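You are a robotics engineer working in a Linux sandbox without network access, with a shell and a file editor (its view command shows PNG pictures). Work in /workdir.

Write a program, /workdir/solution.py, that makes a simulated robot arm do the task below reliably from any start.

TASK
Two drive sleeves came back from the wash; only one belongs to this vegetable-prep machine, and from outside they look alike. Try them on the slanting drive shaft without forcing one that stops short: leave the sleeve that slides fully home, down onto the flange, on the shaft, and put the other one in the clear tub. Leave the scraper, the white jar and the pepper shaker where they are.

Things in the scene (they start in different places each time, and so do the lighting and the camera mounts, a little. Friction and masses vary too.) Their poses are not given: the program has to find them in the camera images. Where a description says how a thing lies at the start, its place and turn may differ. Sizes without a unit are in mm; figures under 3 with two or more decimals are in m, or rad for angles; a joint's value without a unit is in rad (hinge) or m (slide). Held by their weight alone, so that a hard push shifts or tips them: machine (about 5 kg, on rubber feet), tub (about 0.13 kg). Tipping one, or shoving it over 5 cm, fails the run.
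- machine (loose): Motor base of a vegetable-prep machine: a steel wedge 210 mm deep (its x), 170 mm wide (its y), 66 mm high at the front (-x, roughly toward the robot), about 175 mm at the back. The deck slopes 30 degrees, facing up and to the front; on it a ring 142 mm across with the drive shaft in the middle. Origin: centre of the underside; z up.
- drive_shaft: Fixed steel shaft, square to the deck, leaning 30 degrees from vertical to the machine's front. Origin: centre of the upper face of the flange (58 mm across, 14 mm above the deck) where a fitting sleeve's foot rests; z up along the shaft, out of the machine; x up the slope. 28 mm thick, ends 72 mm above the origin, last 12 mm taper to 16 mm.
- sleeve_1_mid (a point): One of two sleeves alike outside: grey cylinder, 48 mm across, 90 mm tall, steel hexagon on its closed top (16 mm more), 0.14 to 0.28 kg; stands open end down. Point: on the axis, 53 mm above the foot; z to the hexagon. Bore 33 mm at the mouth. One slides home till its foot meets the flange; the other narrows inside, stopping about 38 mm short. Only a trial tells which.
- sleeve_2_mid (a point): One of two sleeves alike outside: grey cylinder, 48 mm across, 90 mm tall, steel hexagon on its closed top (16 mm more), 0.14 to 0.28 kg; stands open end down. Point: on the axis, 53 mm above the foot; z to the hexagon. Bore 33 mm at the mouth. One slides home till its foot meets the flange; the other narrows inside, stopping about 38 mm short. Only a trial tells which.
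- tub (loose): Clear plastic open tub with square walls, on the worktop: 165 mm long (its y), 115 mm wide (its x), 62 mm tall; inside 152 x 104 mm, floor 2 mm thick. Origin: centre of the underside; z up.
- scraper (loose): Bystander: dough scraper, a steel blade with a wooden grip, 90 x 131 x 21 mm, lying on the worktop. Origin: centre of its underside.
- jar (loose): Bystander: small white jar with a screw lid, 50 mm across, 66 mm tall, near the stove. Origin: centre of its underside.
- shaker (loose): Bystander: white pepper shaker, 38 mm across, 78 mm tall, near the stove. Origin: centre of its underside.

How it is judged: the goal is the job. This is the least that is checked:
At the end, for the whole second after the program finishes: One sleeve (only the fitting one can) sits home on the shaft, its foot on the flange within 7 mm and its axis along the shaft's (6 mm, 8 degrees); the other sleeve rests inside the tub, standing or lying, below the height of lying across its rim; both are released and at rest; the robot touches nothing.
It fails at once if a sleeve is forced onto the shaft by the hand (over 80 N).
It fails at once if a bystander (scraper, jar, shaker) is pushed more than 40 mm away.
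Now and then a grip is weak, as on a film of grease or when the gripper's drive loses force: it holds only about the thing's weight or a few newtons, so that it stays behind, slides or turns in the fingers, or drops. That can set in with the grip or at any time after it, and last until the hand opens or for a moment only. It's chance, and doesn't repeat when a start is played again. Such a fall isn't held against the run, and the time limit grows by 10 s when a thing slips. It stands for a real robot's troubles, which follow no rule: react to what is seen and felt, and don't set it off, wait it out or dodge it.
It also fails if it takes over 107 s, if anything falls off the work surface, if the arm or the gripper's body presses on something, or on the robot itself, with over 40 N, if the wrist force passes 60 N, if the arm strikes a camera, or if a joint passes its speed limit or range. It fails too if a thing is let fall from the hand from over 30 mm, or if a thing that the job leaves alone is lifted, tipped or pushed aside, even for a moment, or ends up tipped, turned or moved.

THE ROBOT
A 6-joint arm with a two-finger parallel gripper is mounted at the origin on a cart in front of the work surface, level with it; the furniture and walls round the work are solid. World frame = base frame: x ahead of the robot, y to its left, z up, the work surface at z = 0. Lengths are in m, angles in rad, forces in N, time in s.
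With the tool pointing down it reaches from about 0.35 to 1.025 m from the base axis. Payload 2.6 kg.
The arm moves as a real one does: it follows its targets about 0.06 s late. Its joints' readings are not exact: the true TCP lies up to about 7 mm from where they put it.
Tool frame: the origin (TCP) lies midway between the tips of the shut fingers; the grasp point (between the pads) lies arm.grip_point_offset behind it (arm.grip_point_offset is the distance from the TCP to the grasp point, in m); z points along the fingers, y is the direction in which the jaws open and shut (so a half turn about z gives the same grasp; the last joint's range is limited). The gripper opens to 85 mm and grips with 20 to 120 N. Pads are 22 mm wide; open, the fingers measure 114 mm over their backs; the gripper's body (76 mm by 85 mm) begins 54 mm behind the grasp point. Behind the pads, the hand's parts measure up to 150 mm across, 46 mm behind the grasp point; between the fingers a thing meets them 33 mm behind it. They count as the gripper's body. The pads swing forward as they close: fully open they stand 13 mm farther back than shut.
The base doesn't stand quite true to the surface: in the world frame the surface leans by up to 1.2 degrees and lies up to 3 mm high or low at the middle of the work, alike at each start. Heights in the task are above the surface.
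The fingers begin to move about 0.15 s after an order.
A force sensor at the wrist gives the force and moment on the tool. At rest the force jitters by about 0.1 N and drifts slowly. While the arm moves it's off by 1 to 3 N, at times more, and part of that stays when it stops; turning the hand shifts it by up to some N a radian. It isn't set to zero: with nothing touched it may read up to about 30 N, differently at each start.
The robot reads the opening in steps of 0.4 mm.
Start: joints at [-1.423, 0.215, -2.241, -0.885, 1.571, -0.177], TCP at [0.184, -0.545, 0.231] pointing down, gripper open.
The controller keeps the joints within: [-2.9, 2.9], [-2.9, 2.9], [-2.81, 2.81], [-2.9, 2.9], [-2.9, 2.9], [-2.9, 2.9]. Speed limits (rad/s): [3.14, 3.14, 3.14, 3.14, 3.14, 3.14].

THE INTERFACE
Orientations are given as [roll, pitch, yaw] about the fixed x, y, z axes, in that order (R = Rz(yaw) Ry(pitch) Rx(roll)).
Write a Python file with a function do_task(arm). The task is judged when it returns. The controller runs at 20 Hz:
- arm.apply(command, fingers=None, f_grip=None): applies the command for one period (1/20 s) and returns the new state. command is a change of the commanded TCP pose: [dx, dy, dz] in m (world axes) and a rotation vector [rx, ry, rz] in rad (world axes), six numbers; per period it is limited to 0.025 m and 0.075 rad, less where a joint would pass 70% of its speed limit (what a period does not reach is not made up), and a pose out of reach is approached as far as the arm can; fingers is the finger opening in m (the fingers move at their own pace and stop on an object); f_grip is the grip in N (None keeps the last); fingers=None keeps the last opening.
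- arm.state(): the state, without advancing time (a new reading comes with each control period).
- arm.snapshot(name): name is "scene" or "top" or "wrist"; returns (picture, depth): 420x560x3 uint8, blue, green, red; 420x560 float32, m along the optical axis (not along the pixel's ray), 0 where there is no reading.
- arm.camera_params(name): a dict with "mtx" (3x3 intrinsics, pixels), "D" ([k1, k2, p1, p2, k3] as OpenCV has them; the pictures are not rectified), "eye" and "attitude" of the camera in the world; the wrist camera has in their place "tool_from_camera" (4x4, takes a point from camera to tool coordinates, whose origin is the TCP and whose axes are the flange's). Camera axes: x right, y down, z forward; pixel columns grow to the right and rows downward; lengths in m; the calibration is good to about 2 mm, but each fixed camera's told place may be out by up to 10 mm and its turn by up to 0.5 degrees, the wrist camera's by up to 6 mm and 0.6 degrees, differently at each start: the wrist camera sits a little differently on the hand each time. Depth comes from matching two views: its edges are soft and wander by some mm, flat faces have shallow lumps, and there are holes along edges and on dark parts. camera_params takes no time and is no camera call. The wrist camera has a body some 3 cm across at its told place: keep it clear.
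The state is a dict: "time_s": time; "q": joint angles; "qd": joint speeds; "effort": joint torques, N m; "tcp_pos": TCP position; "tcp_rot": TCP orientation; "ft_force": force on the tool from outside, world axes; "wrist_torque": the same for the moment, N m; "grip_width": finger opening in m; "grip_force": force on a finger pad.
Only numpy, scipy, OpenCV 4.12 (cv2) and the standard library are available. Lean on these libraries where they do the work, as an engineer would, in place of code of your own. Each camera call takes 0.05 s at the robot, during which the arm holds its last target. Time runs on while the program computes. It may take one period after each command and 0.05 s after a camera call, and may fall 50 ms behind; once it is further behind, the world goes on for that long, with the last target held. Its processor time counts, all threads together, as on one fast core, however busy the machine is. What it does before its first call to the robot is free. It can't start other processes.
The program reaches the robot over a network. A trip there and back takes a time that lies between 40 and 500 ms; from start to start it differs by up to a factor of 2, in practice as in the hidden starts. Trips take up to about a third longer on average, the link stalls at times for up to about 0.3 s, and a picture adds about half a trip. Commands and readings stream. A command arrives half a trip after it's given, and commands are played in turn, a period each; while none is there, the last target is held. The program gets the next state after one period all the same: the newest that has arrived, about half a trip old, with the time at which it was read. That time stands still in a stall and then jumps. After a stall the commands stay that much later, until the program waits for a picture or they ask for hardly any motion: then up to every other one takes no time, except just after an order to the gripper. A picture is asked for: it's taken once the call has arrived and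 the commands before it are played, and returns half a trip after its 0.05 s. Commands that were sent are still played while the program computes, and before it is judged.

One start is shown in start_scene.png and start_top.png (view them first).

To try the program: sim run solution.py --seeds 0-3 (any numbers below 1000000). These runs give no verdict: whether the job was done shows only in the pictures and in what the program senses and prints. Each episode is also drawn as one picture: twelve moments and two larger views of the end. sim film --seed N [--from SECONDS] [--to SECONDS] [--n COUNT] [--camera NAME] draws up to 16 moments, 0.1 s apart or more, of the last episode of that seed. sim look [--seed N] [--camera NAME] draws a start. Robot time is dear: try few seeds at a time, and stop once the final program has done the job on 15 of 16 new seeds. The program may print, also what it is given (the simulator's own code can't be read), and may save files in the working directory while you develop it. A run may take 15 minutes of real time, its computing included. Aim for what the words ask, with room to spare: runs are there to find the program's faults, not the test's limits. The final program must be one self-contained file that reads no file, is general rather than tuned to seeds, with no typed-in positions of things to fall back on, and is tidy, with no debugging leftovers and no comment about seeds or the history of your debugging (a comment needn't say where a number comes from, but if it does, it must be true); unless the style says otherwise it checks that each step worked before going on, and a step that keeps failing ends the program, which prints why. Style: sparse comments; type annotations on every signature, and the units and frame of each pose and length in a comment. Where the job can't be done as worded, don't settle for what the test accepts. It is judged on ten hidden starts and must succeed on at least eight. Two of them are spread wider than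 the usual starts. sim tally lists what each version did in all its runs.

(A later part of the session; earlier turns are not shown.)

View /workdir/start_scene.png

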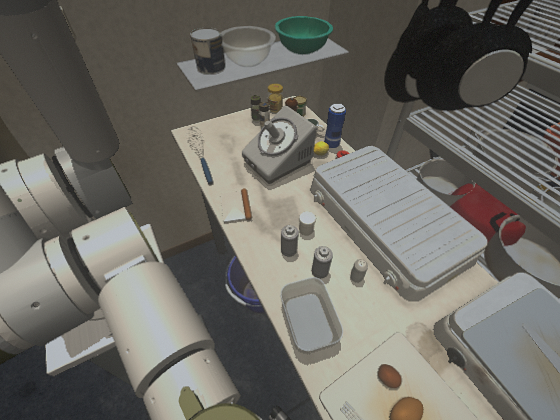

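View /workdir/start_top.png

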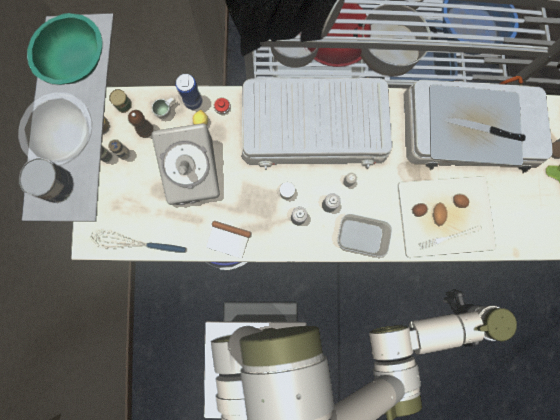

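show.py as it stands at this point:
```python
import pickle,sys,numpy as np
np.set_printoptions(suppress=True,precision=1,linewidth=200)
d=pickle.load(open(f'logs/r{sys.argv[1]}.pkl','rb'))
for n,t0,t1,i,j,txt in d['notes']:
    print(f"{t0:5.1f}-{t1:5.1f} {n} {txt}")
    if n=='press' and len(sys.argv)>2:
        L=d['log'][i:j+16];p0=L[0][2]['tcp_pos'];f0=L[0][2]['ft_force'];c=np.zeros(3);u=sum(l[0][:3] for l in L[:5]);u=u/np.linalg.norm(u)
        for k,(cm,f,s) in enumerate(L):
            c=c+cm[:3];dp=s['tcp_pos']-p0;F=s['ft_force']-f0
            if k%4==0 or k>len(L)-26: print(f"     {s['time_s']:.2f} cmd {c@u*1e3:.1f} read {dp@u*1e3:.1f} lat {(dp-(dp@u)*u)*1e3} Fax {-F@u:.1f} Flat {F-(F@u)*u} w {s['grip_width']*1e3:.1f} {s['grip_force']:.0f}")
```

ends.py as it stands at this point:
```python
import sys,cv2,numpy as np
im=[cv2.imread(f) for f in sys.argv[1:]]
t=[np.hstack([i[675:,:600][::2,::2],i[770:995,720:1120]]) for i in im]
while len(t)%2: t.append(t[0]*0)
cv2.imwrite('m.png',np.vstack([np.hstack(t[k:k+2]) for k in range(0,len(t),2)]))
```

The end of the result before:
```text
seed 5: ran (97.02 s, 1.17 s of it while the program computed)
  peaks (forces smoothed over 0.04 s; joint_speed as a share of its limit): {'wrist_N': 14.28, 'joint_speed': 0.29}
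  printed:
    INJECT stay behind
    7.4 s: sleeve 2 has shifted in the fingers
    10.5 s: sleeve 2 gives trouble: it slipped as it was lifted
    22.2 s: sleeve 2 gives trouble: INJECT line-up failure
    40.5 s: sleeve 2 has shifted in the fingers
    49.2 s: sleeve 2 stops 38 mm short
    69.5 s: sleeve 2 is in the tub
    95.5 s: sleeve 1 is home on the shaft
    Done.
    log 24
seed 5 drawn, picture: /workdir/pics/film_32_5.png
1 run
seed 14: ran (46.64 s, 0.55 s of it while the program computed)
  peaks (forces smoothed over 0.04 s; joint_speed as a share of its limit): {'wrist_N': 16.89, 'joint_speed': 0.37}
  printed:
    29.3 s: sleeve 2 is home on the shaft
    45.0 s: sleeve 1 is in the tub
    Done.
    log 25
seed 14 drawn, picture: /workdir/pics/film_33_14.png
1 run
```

```bash
cd /workdir; python3 show.py 24 | grep -E "check_grip|press" | cut -c1-150 | sed -n 5,14p; python3 -m pyflakes solution.py 2>&1 | head; sim run solution.py --seeds 100-107
```

```text
 23.1- 23.1 check_grip False grasp [ -0.1  -0.1 -18.1] dir [-0.261  0.006 -0.965] vs shaft [ 0.7 -0.6 79.2] [ 0.6 -0.6] shaft [527.4 286.5 133. ]
 26.2- 26.2 check_grip False grasp [ -0.1  -0.2 -18.1] dir [-0.263  0.002 -0.965] vs shaft [   5.3 -212.8  -49.1] [  41.8 -215.6] shaft [527.4 286.5 1
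 28.0- 29.4 press True
 37.1- 37.1 check_grip False grasp [ -0.4  -0.1 -18.4] dir [-0.26  -0.006 -0.965] vs shaft [ -36.4 -206.8 -126.7] [  -0.9 -210.3] shaft [527.4 286.5 1
 40.5- 40.5 check_grip True grasp [ 4.5 -0.  -2.6] dir [-0.256 -0.004 -0.967] vs shaft [-0.1  1.  85.7] [0.2 1. ] shaft [527.4 286.5 133. ]
 42.1- 42.1 check_grip False grasp [ 4.5  0.  -2.5] dir [-0.257 -0.007 -0.966] vs shaft [ 0.2 -0.9 78.3] [ 0.  -0.6] shaft [528.  285.4 132.8]
 42.6- 48.3 press True
 49.2- 49.2 check_grip False grasp [ 4.3  0.1 -2.6] dir [-0.233 -0.009 -0.973] vs shaft [-0.5 -0.7 37.6] [0.8 0. ] shaft [527.7 286.3 133.3]
 57.0- 57.0 check_grip False grasp [ -0.4  -0.1 -17.2] dir [-0.262  0.006 -0.965] vs shaft [ 2.3 -0.6 53.3] [-7.3  0.1] shaft [527.7 286.3 133.3]
 58.9- 58.9 check_grip False grasp [ -0.4  -0.3 -17.3] dir [-0.262  0.003 -0.965] vs shaft [  2.1  -0.8 102. ] [-7.6  0.1] shaft [527.7 286.3 133.3]
seed 100: ran (64.13 s, 0.24 s of it while the program computed)
  peaks (forces smoothed over 0.04 s; joint_speed as a share of its limit): {'wrist_N': 17.0, 'joint_speed': 0.37}
  printed:
    21.1 s: sleeve 1 stops 38 mm short
    34.0 s: sleeve 1 is in the tub
    62.5 s: sleeve 2 is home on the shaft
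    Done.
seed 101: ran (62.02 s, 0.34 s of it while the program computed)
  peaks (forces smoothed over 0.04 s; joint_speed as a share of its limit): {'wrist_N': 19.41, 'joint_speed': 0.33}
  printed:
    20.4 s: sleeve 1 stops 38 mm short
    32.7 s: sleeve 1 is in the tub
    60.4 s: sleeve 2 is home on the shaft
    Done.
seed 102: ran (48.53 s, 0.33 s of it while the program computed)
  peaks (forces smoothed over 0.04 s; joint_speed as a share of its limit): {'wrist_N': 19.76, 'joint_speed': 0.35}
  printed:
    30.9 s: sleeve 1 is home on the shaft
    46.9 s: sleeve 2 is in the tub
    Done.
seed 103: ran (60.06 s, 0.29 s of it while the program computed)
  peaks (forces smoothed over 0.04 s; joint_speed as a share of its limit): {'wrist_N': 19.02, 'joint_speed': 0.35}
  printed:
    20.0 s: sleeve 1 stops 38 mm short
    31.7 s: sleeve 1 is in the tub
    58.5 s: sleeve 2 is home on the shaft
    Done.
seed 104: ran (68.38 s, 0.27 s of it while the program computed)
  peaks (forces smoothed over 0.04 s; joint_speed as a share of its limit): {'wrist_N': 17.76, 'joint_speed': 0.29}
  printed:
    20.3 s: sleeve 2 stops 37 mm short
    33.0 s: sleeve 2 is in the tub
    38.7 s: sleeve 1 has shifted in the fingers
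    41.9 s: sleeve 1 gives trouble: it slipped as it was lifted
    66.8 s: sleeve 1 is home on the shaft
    Done.
seed 105: ran (54.66 s, 0.27 s of it while the program computed)
  peaks (forces smoothed over 0.04 s; joint_speed as a share of its limit): {'wrist_N': 14.05, 'joint_speed': 0.43}
  printed:
    7.7 s: sleeve 1 has shifted in the fingers
    10.9 s: sleeve 1 gives trouble: it slipped as it was lifted
    37.4 s: sleeve 1 is home on the shaft
    53.1 s: sleeve 2 is in the tub
    Done.
seed 106: ran (44.53 s, 0.24 s of it while the program computed)
  peaks (forces smoothed over 0.04 s; joint_speed as a share of its limit): {'wrist_N': 18.12, 'joint_speed': 0.51}
  printed:
    28.0 s: sleeve 2 is home on the shaft
    43.0 s: sleeve 1 is in the tub
    Done.
seed 107: ran (43.43 s, 0.26 s of it while the program computed)
  peaks (forces smoothed over 0.04 s; joint_speed as a share of its limit): {'wrist_N': 12.86, 'joint_speed': 0.45}
  printed:
    27.1 s: sleeve 1 is home on the shaft
    41.8 s: sleeve 2 is in the tub
    Done.
seed 100 drawn, picture: /workdir/pics/film_41_100.png
seed 101 drawn, picture: /workdir/pics/film_41_101.png
seed 102 drawn, picture: /workdir/pics/film_41_102.png
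seed 103 drawn, picture: /workdir/pics/film_41_103.png
seed 104 drawn, picture: /workdir/pics/film_41_104.png
seed 105 drawn, picture: /workdir/pics/film_41_105.png
seed 106 drawn, picture: /workdir/pics/film_41_106.png
seed 107 drawn, picture: /workdir/pics/film_41_107.png
8 run
```

```bash
cd /workdir; python3 ends.py pics/film_41_*.png; cp m.png mA.png; sim run solution.py --seeds 108-115
```

View /workdir/mA.png

```text
seed 108: ran (53.08 s, 0.25 s of it while the program computed)
  peaks (forces smoothed over 0.04 s; joint_speed as a share of its limit): {'wrist_N': 17.61, 'joint_speed': 0.5}
  printed:
    27.9 s: sleeve 2 is home on the shaft
    34.0 s: sleeve 1 has shifted in the fingers
    37.2 s: sleeve 1 gives trouble: it slipped as it was lifted
    51.5 s: sleeve 1 is in the tub
    Done.
seed 109: ran (68.3 s, 0.36 s of it while the program computed)
  peaks (forces smoothed over 0.04 s; joint_speed as a share of its limit): {'wrist_N': 15.03, 'joint_speed': 0.38}
  printed:
    23.7 s: sleeve 1 stops 38 mm short
    36.5 s: sleeve 1 is in the tub
    66.6 s: sleeve 2 is home on the shaft
    Done.
seed 110: ran (62.14 s, 0.32 s of it while the program computed)
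  peaks (forces smoothed over 0.04 s; joint_speed as a share of its limit): {'wrist_N': 14.32, 'joint_speed': 0.36}
  printed:
    21.3 s: sleeve 1 stops 38 mm short
    33.8 s: sleeve 1 is in the tub
    60.6 s: sleeve 2 is home on the shaft
    Done.
seed 111: ran (43.02 s, 0.27 s of it while the program computed)
  peaks (forces smoothed over 0.04 s; joint_speed as a share of its limit): {'wrist_N': 16.09, 'joint_speed': 0.54}
  printed:
    26.6 s: sleeve 2 is home on the shaft
    41.5 s: sleeve 1 is in the tub
    Done.
seed 112: ran (60.38 s, 0.33 s of it while the program computed)
  peaks (forces smoothed over 0.04 s; joint_speed as a share of its limit): {'wrist_N': 16.61, 'joint_speed': 0.28}
  printed:
    20.9 s: sleeve 2 stops 37 mm short
    33.4 s: sleeve 2 is in the tub
    58.9 s: sleeve 1 is home on the shaft
    Done.
seed 113: ran (61.17 s, 0.27 s of it while the program computed)
  peaks (forces smoothed over 0.04 s; joint_speed as a share of its limit): {'wrist_N': 19.21, 'joint_speed': 0.31}
  printed:
    19.9 s: sleeve 1 stops 38 mm short
    31.9 s: sleeve 1 is in the tub
    59.6 s: sleeve 2 is home on the shaft
    Done.
seed 114: ran (56.2 s, 0.33 s of it while the program computed)
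  peaks (forces smoothed over 0.04 s; joint_speed as a share of its limit): {'wrist_N': 18.16, 'joint_speed': 0.53}
  printed:
    18.6 s: sleeve 2 stops 39 mm short
    30.4 s: sleeve 2 is in the tub
    54.7 s: sleeve 1 is home on the shaft
    Done.
seed 115: ran (44.13 s, 0.25 s of it while the program computed)
  peaks (forces smoothed over 0.04 s; joint_speed as a share of its limit): {'wrist_N': 14.29, 'joint_speed': 0.43}
  printed:
    27.9 s: sleeve 1 is home on the shaft
    42.6 s: sleeve 2 is in the tub
    Done.
seed 108 drawn, picture: /workdir/pics/film_49_108.png
seed 109 drawn, picture: /workdir/pics/film_49_109.png
seed 110 drawn, picture: /workdir/pics/film_49_110.png
seed 111 drawn, picture: /workdir/pics/film_49_111.png
seed 112 drawn, picture: /workdir/pics/film_49_112.png
seed 113 drawn, picture: /workdir/pics/film_49_113.png
seed 114 drawn, picture: /workdir/pics/film_49_114.png
seed 115 drawn, picture: /workdir/pics/film_49_115.png
8 run
```

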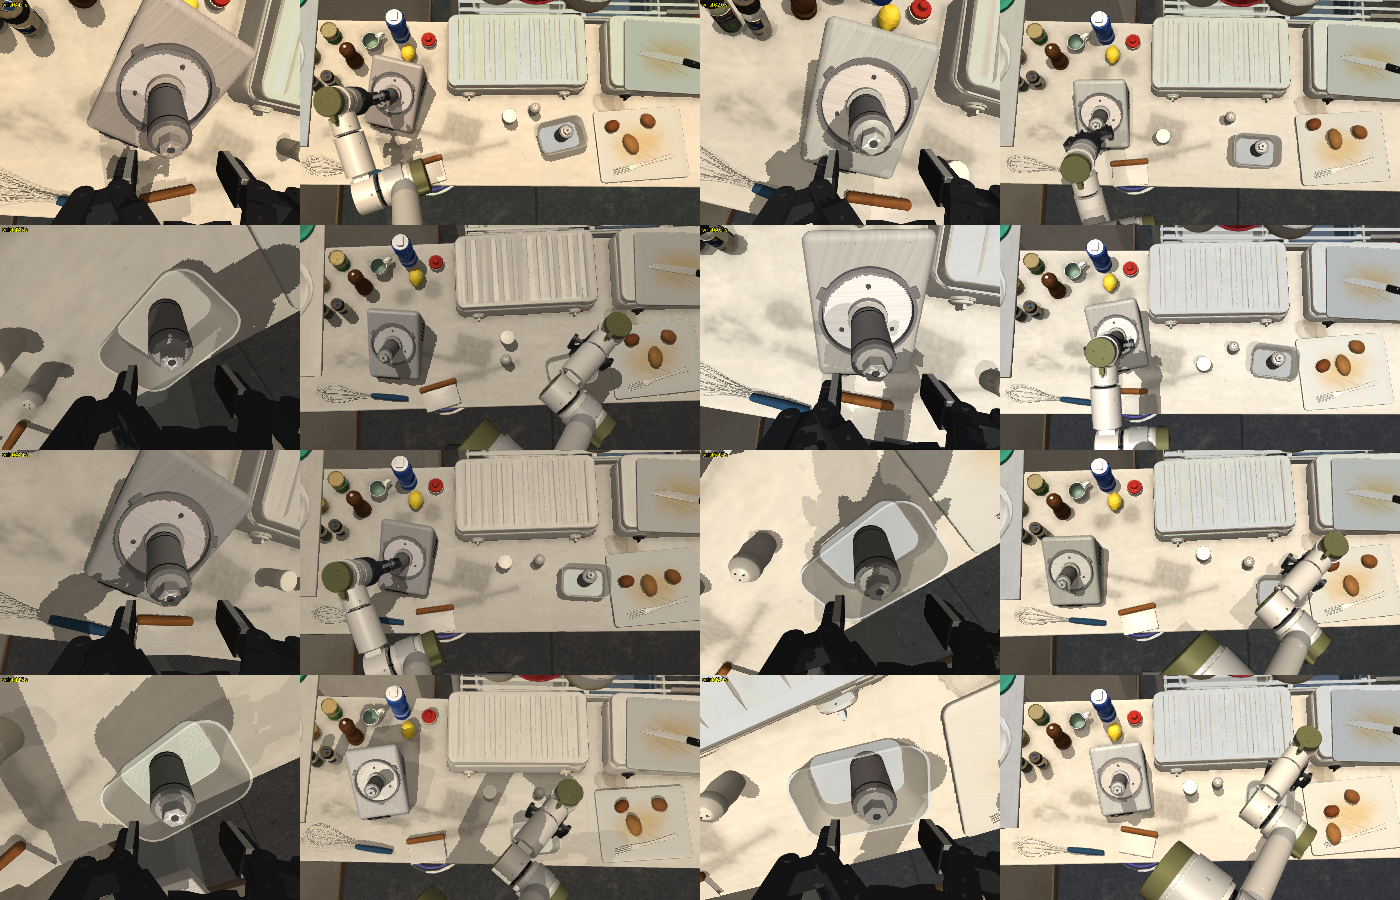

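```bash
cd /workdir; python3 ends.py pics/film_49_*.png; python3 - <<'E'
import cv2,glob,numpy as np
t=[]
for f in sorted(glob.glob('pics/film_4[19]_1*.png')):
    i=cv2.imread(f);a=i[0:225,0:300];b=i[450:675,900:1200]
    g=lambda x:cv2.cvtColor(x,cv2.COLOR_BGR2GRAY)
    t.append(cv2.resize(np.dstack([g(b),g(b),g(a)])[45:205,95:225],None,fx=3,fy=3,interpolation=cv2.INTER_CUBIC))
cv2.imwrite('m2.png',np.vstack([np.hstack(t[k:k+4]) for k in range(0,16,4)]))
E
sim tally solution.py; python3 - <<'E'
import ast
src=open('/workdir/solution.py').read();t=ast.parse(src)
for n in ast.walk(t):
    if isinstance(n,ast.Lambda): print('lambda',n.lineno)
    if isinstance(n,ast.FunctionDef):
        if n.returns is None or any(a.annotation is None and a.arg!='self' for a in n.args.args+n.args.kwonlyargs): print('unannotated',n.name)
        if src.count(n.name)<2: print('unused',n.name)
print([w for w in ('open(','seed','pickle') if w in src])
E
```

View /workdir/m.png

View /workdir/m2.png

```text
versions 1-3: 8 runs
version 4, dev.py: 6 runs, on seeds 1-6; peak wrist force 18 N, highest fall 0 mm, largest shift of a thing to be left alone 0 mm
version 5, inj_line_up_14.py: 3 runs, on seeds 7-9; peak wrist force 9 N, highest fall 112 mm, largest shift of a thing to be left alone 8 mm
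version 6, inj_line_up_14.py: 3 runs, on seeds 7-9; peak wrist force 9 N, highest fall 112 mm, largest shift of a thing to be left alone 6 mm
version 7, inj_line_up_14.py: 3 runs, on seeds 7-9; peak wrist force 16 N, highest fall 101 mm, largest shift of a thing to be left alone 5 mm
version 8, inj_line_up_14.py: 2 runs, on seeds 7-8; peak wrist force 9 N, highest fall 1040 mm, largest shift of a thing to be left alone 9 mm
version 9, inj_slide_on_12.py: 1 runs, on seeds 10; peak wrist force 19 N, highest fall 6 mm, largest shift of a thing to be left alone 0 mm
version 10, inj_withdraw_8.py: 1 runs, on seeds 11; peak wrist force 18 N, highest fall 4 mm, largest shift of a thing to be left alone 0 mm
version 11, inj_line_up_32.py: 2 runs, on seeds 12-13; peak wrist force 15 N, highest fall 148 mm, largest shift of a thing to be left alone 0 mm
version 12, inj_lower_onto_30.py: 2 runs, on seeds 14-15; peak wrist force 14 N, highest fall 74 mm, largest shift of a thing to be left alone 0 mm
version 13, inj_branches.py: 1 runs, on seeds 5; peak wrist force 14 N, highest fall 0 mm, largest shift of a thing to be left alone 0 mm
version 14, dev.py: 1 runs, on seeds 14; peak wrist force 17 N, highest fall 0 mm, largest shift of a thing to be left alone 0 mm
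version 15, solution.py as it stands: 16 runs, on seeds 100-115; peak wrist force 20 N, highest fall 0 mm, largest shift of a thing to be left alone 0 mm
unused do_task
[]
```

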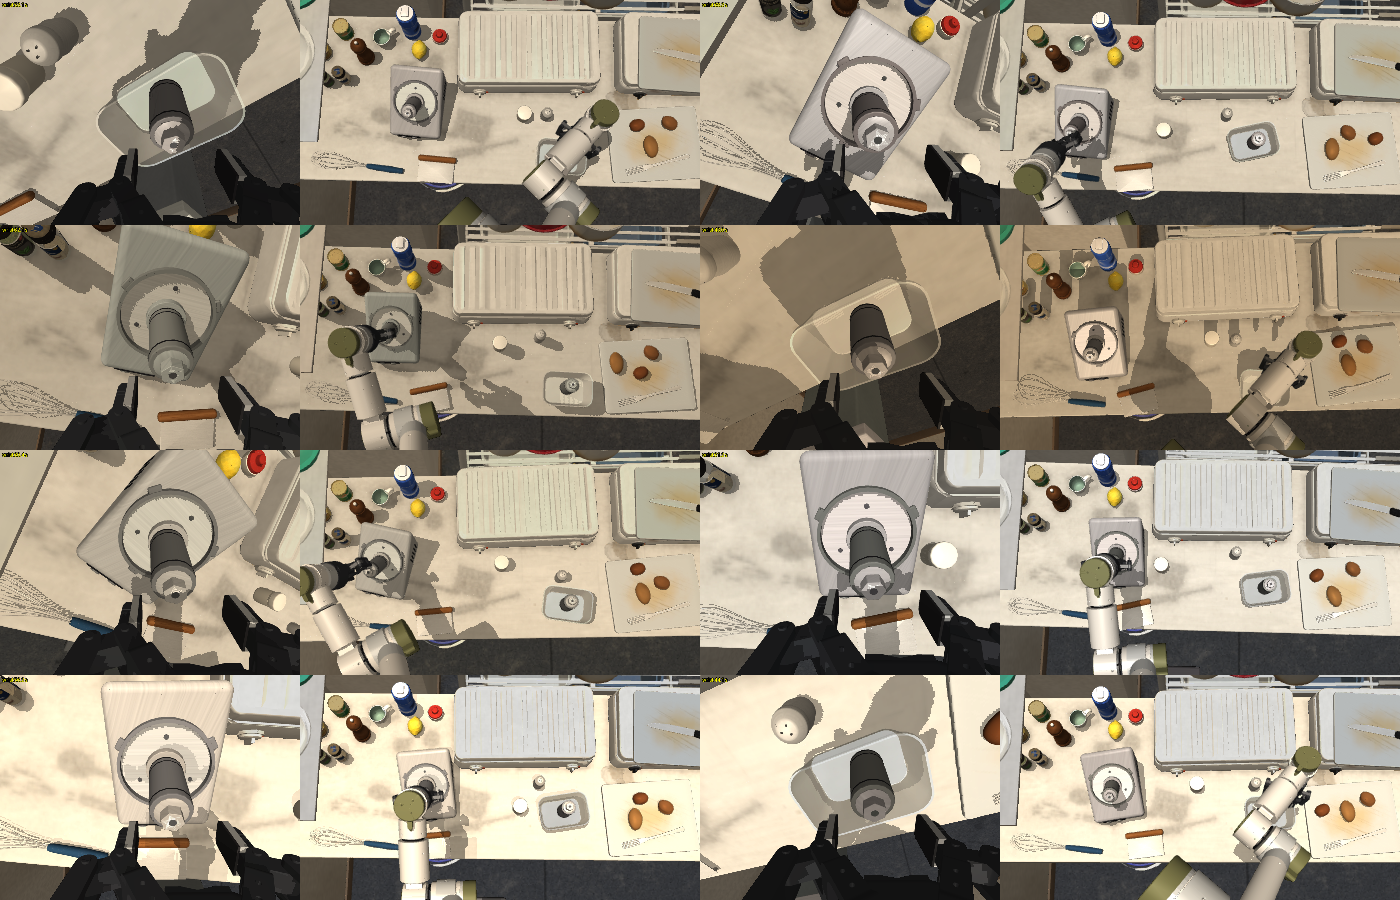

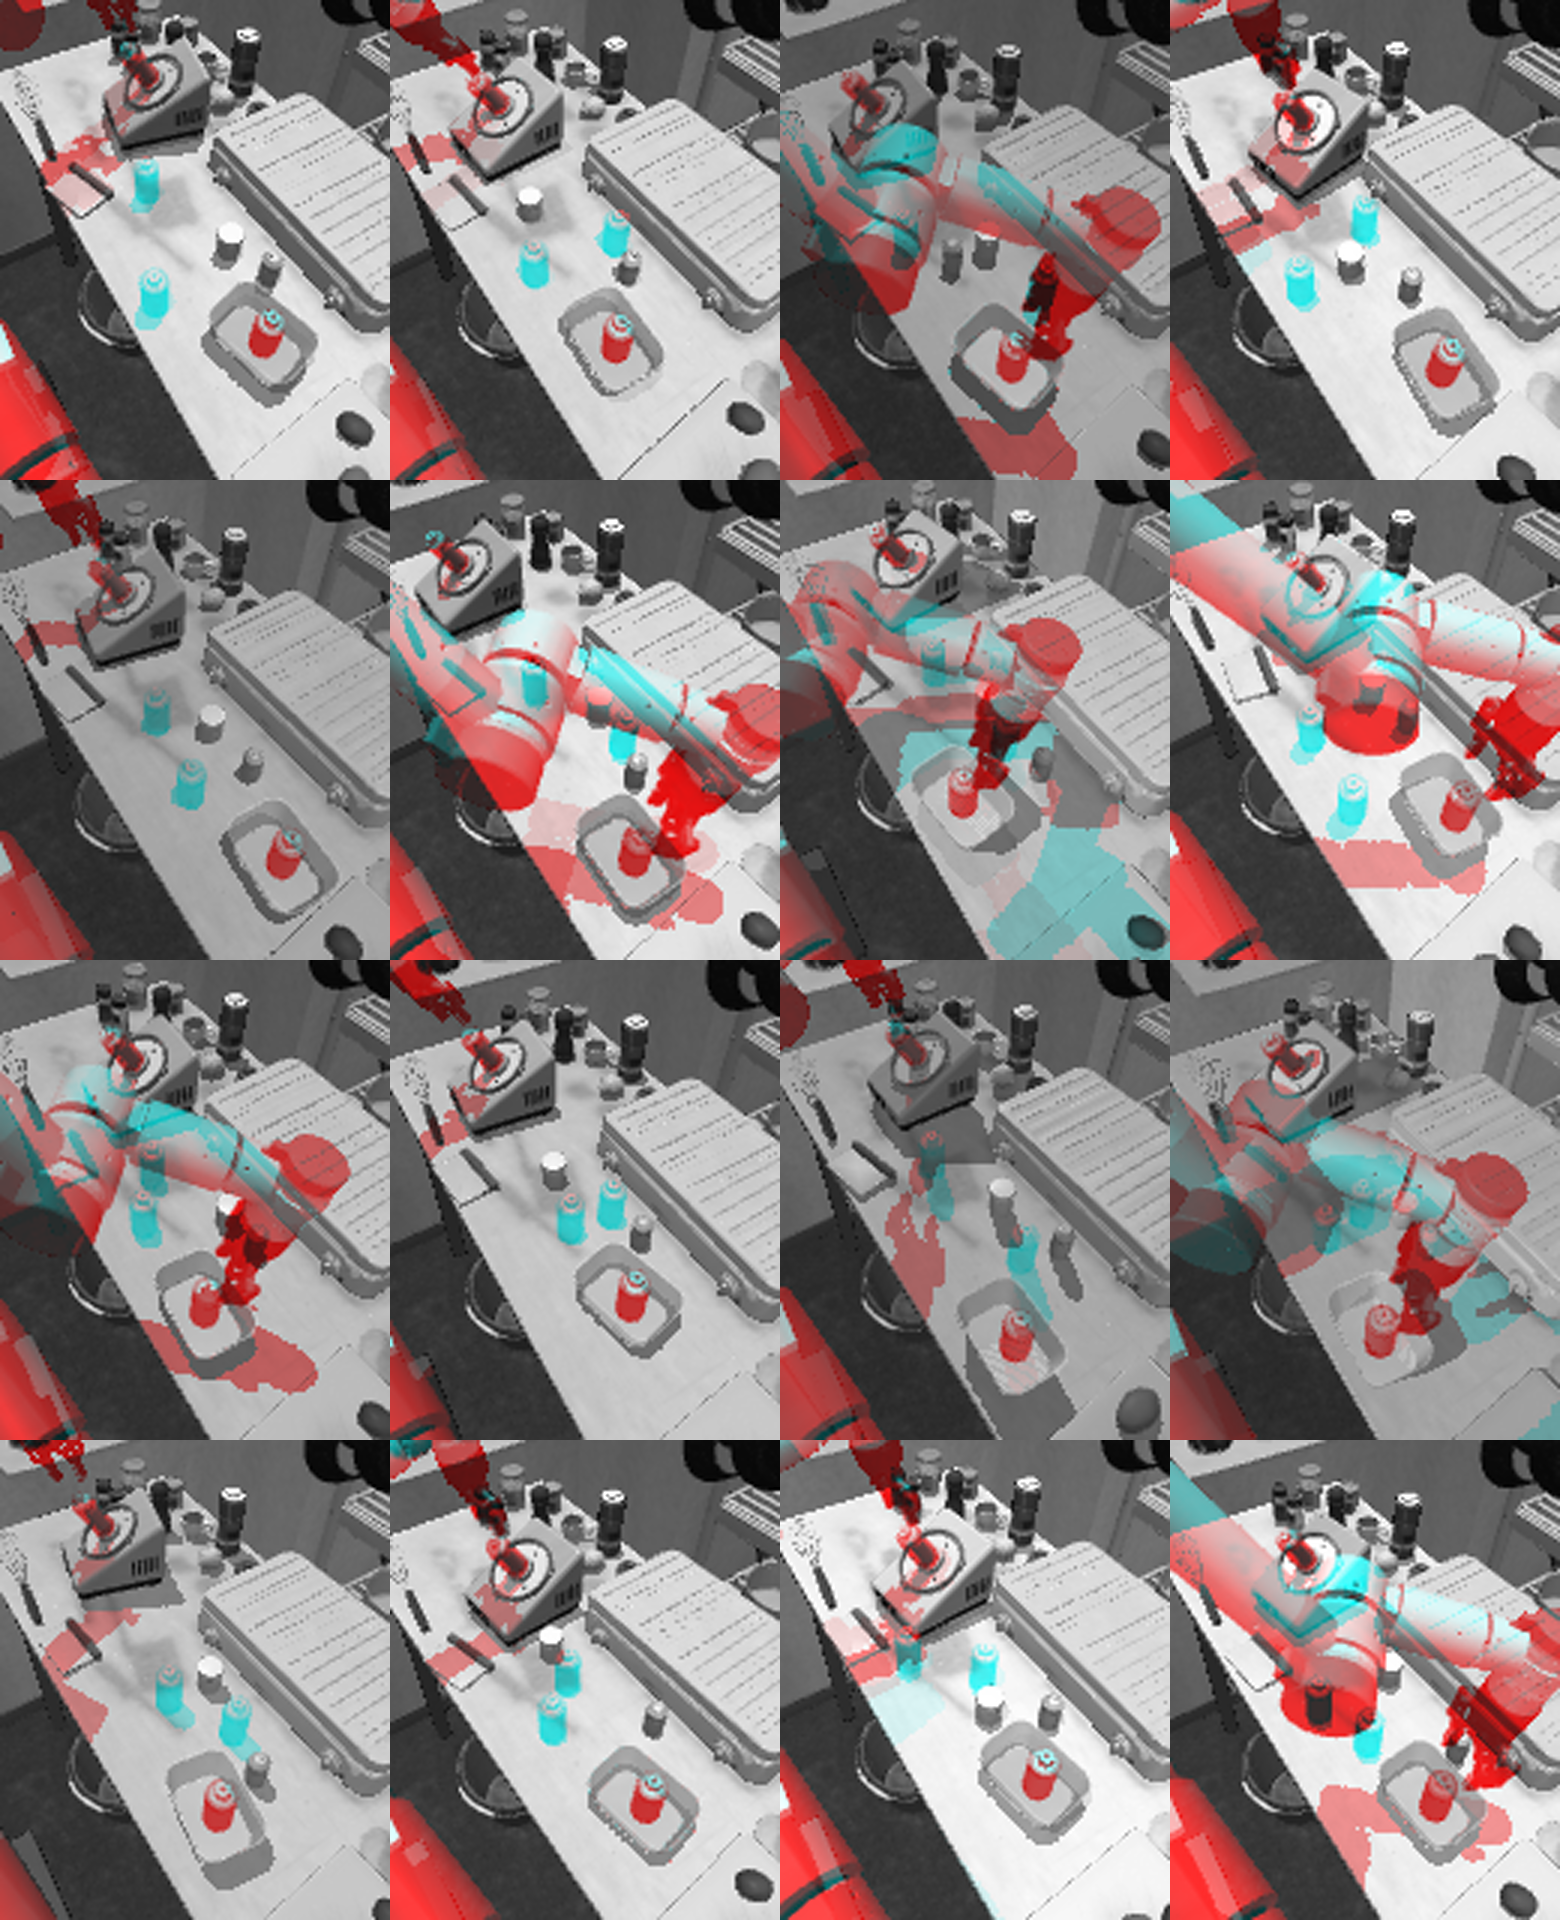

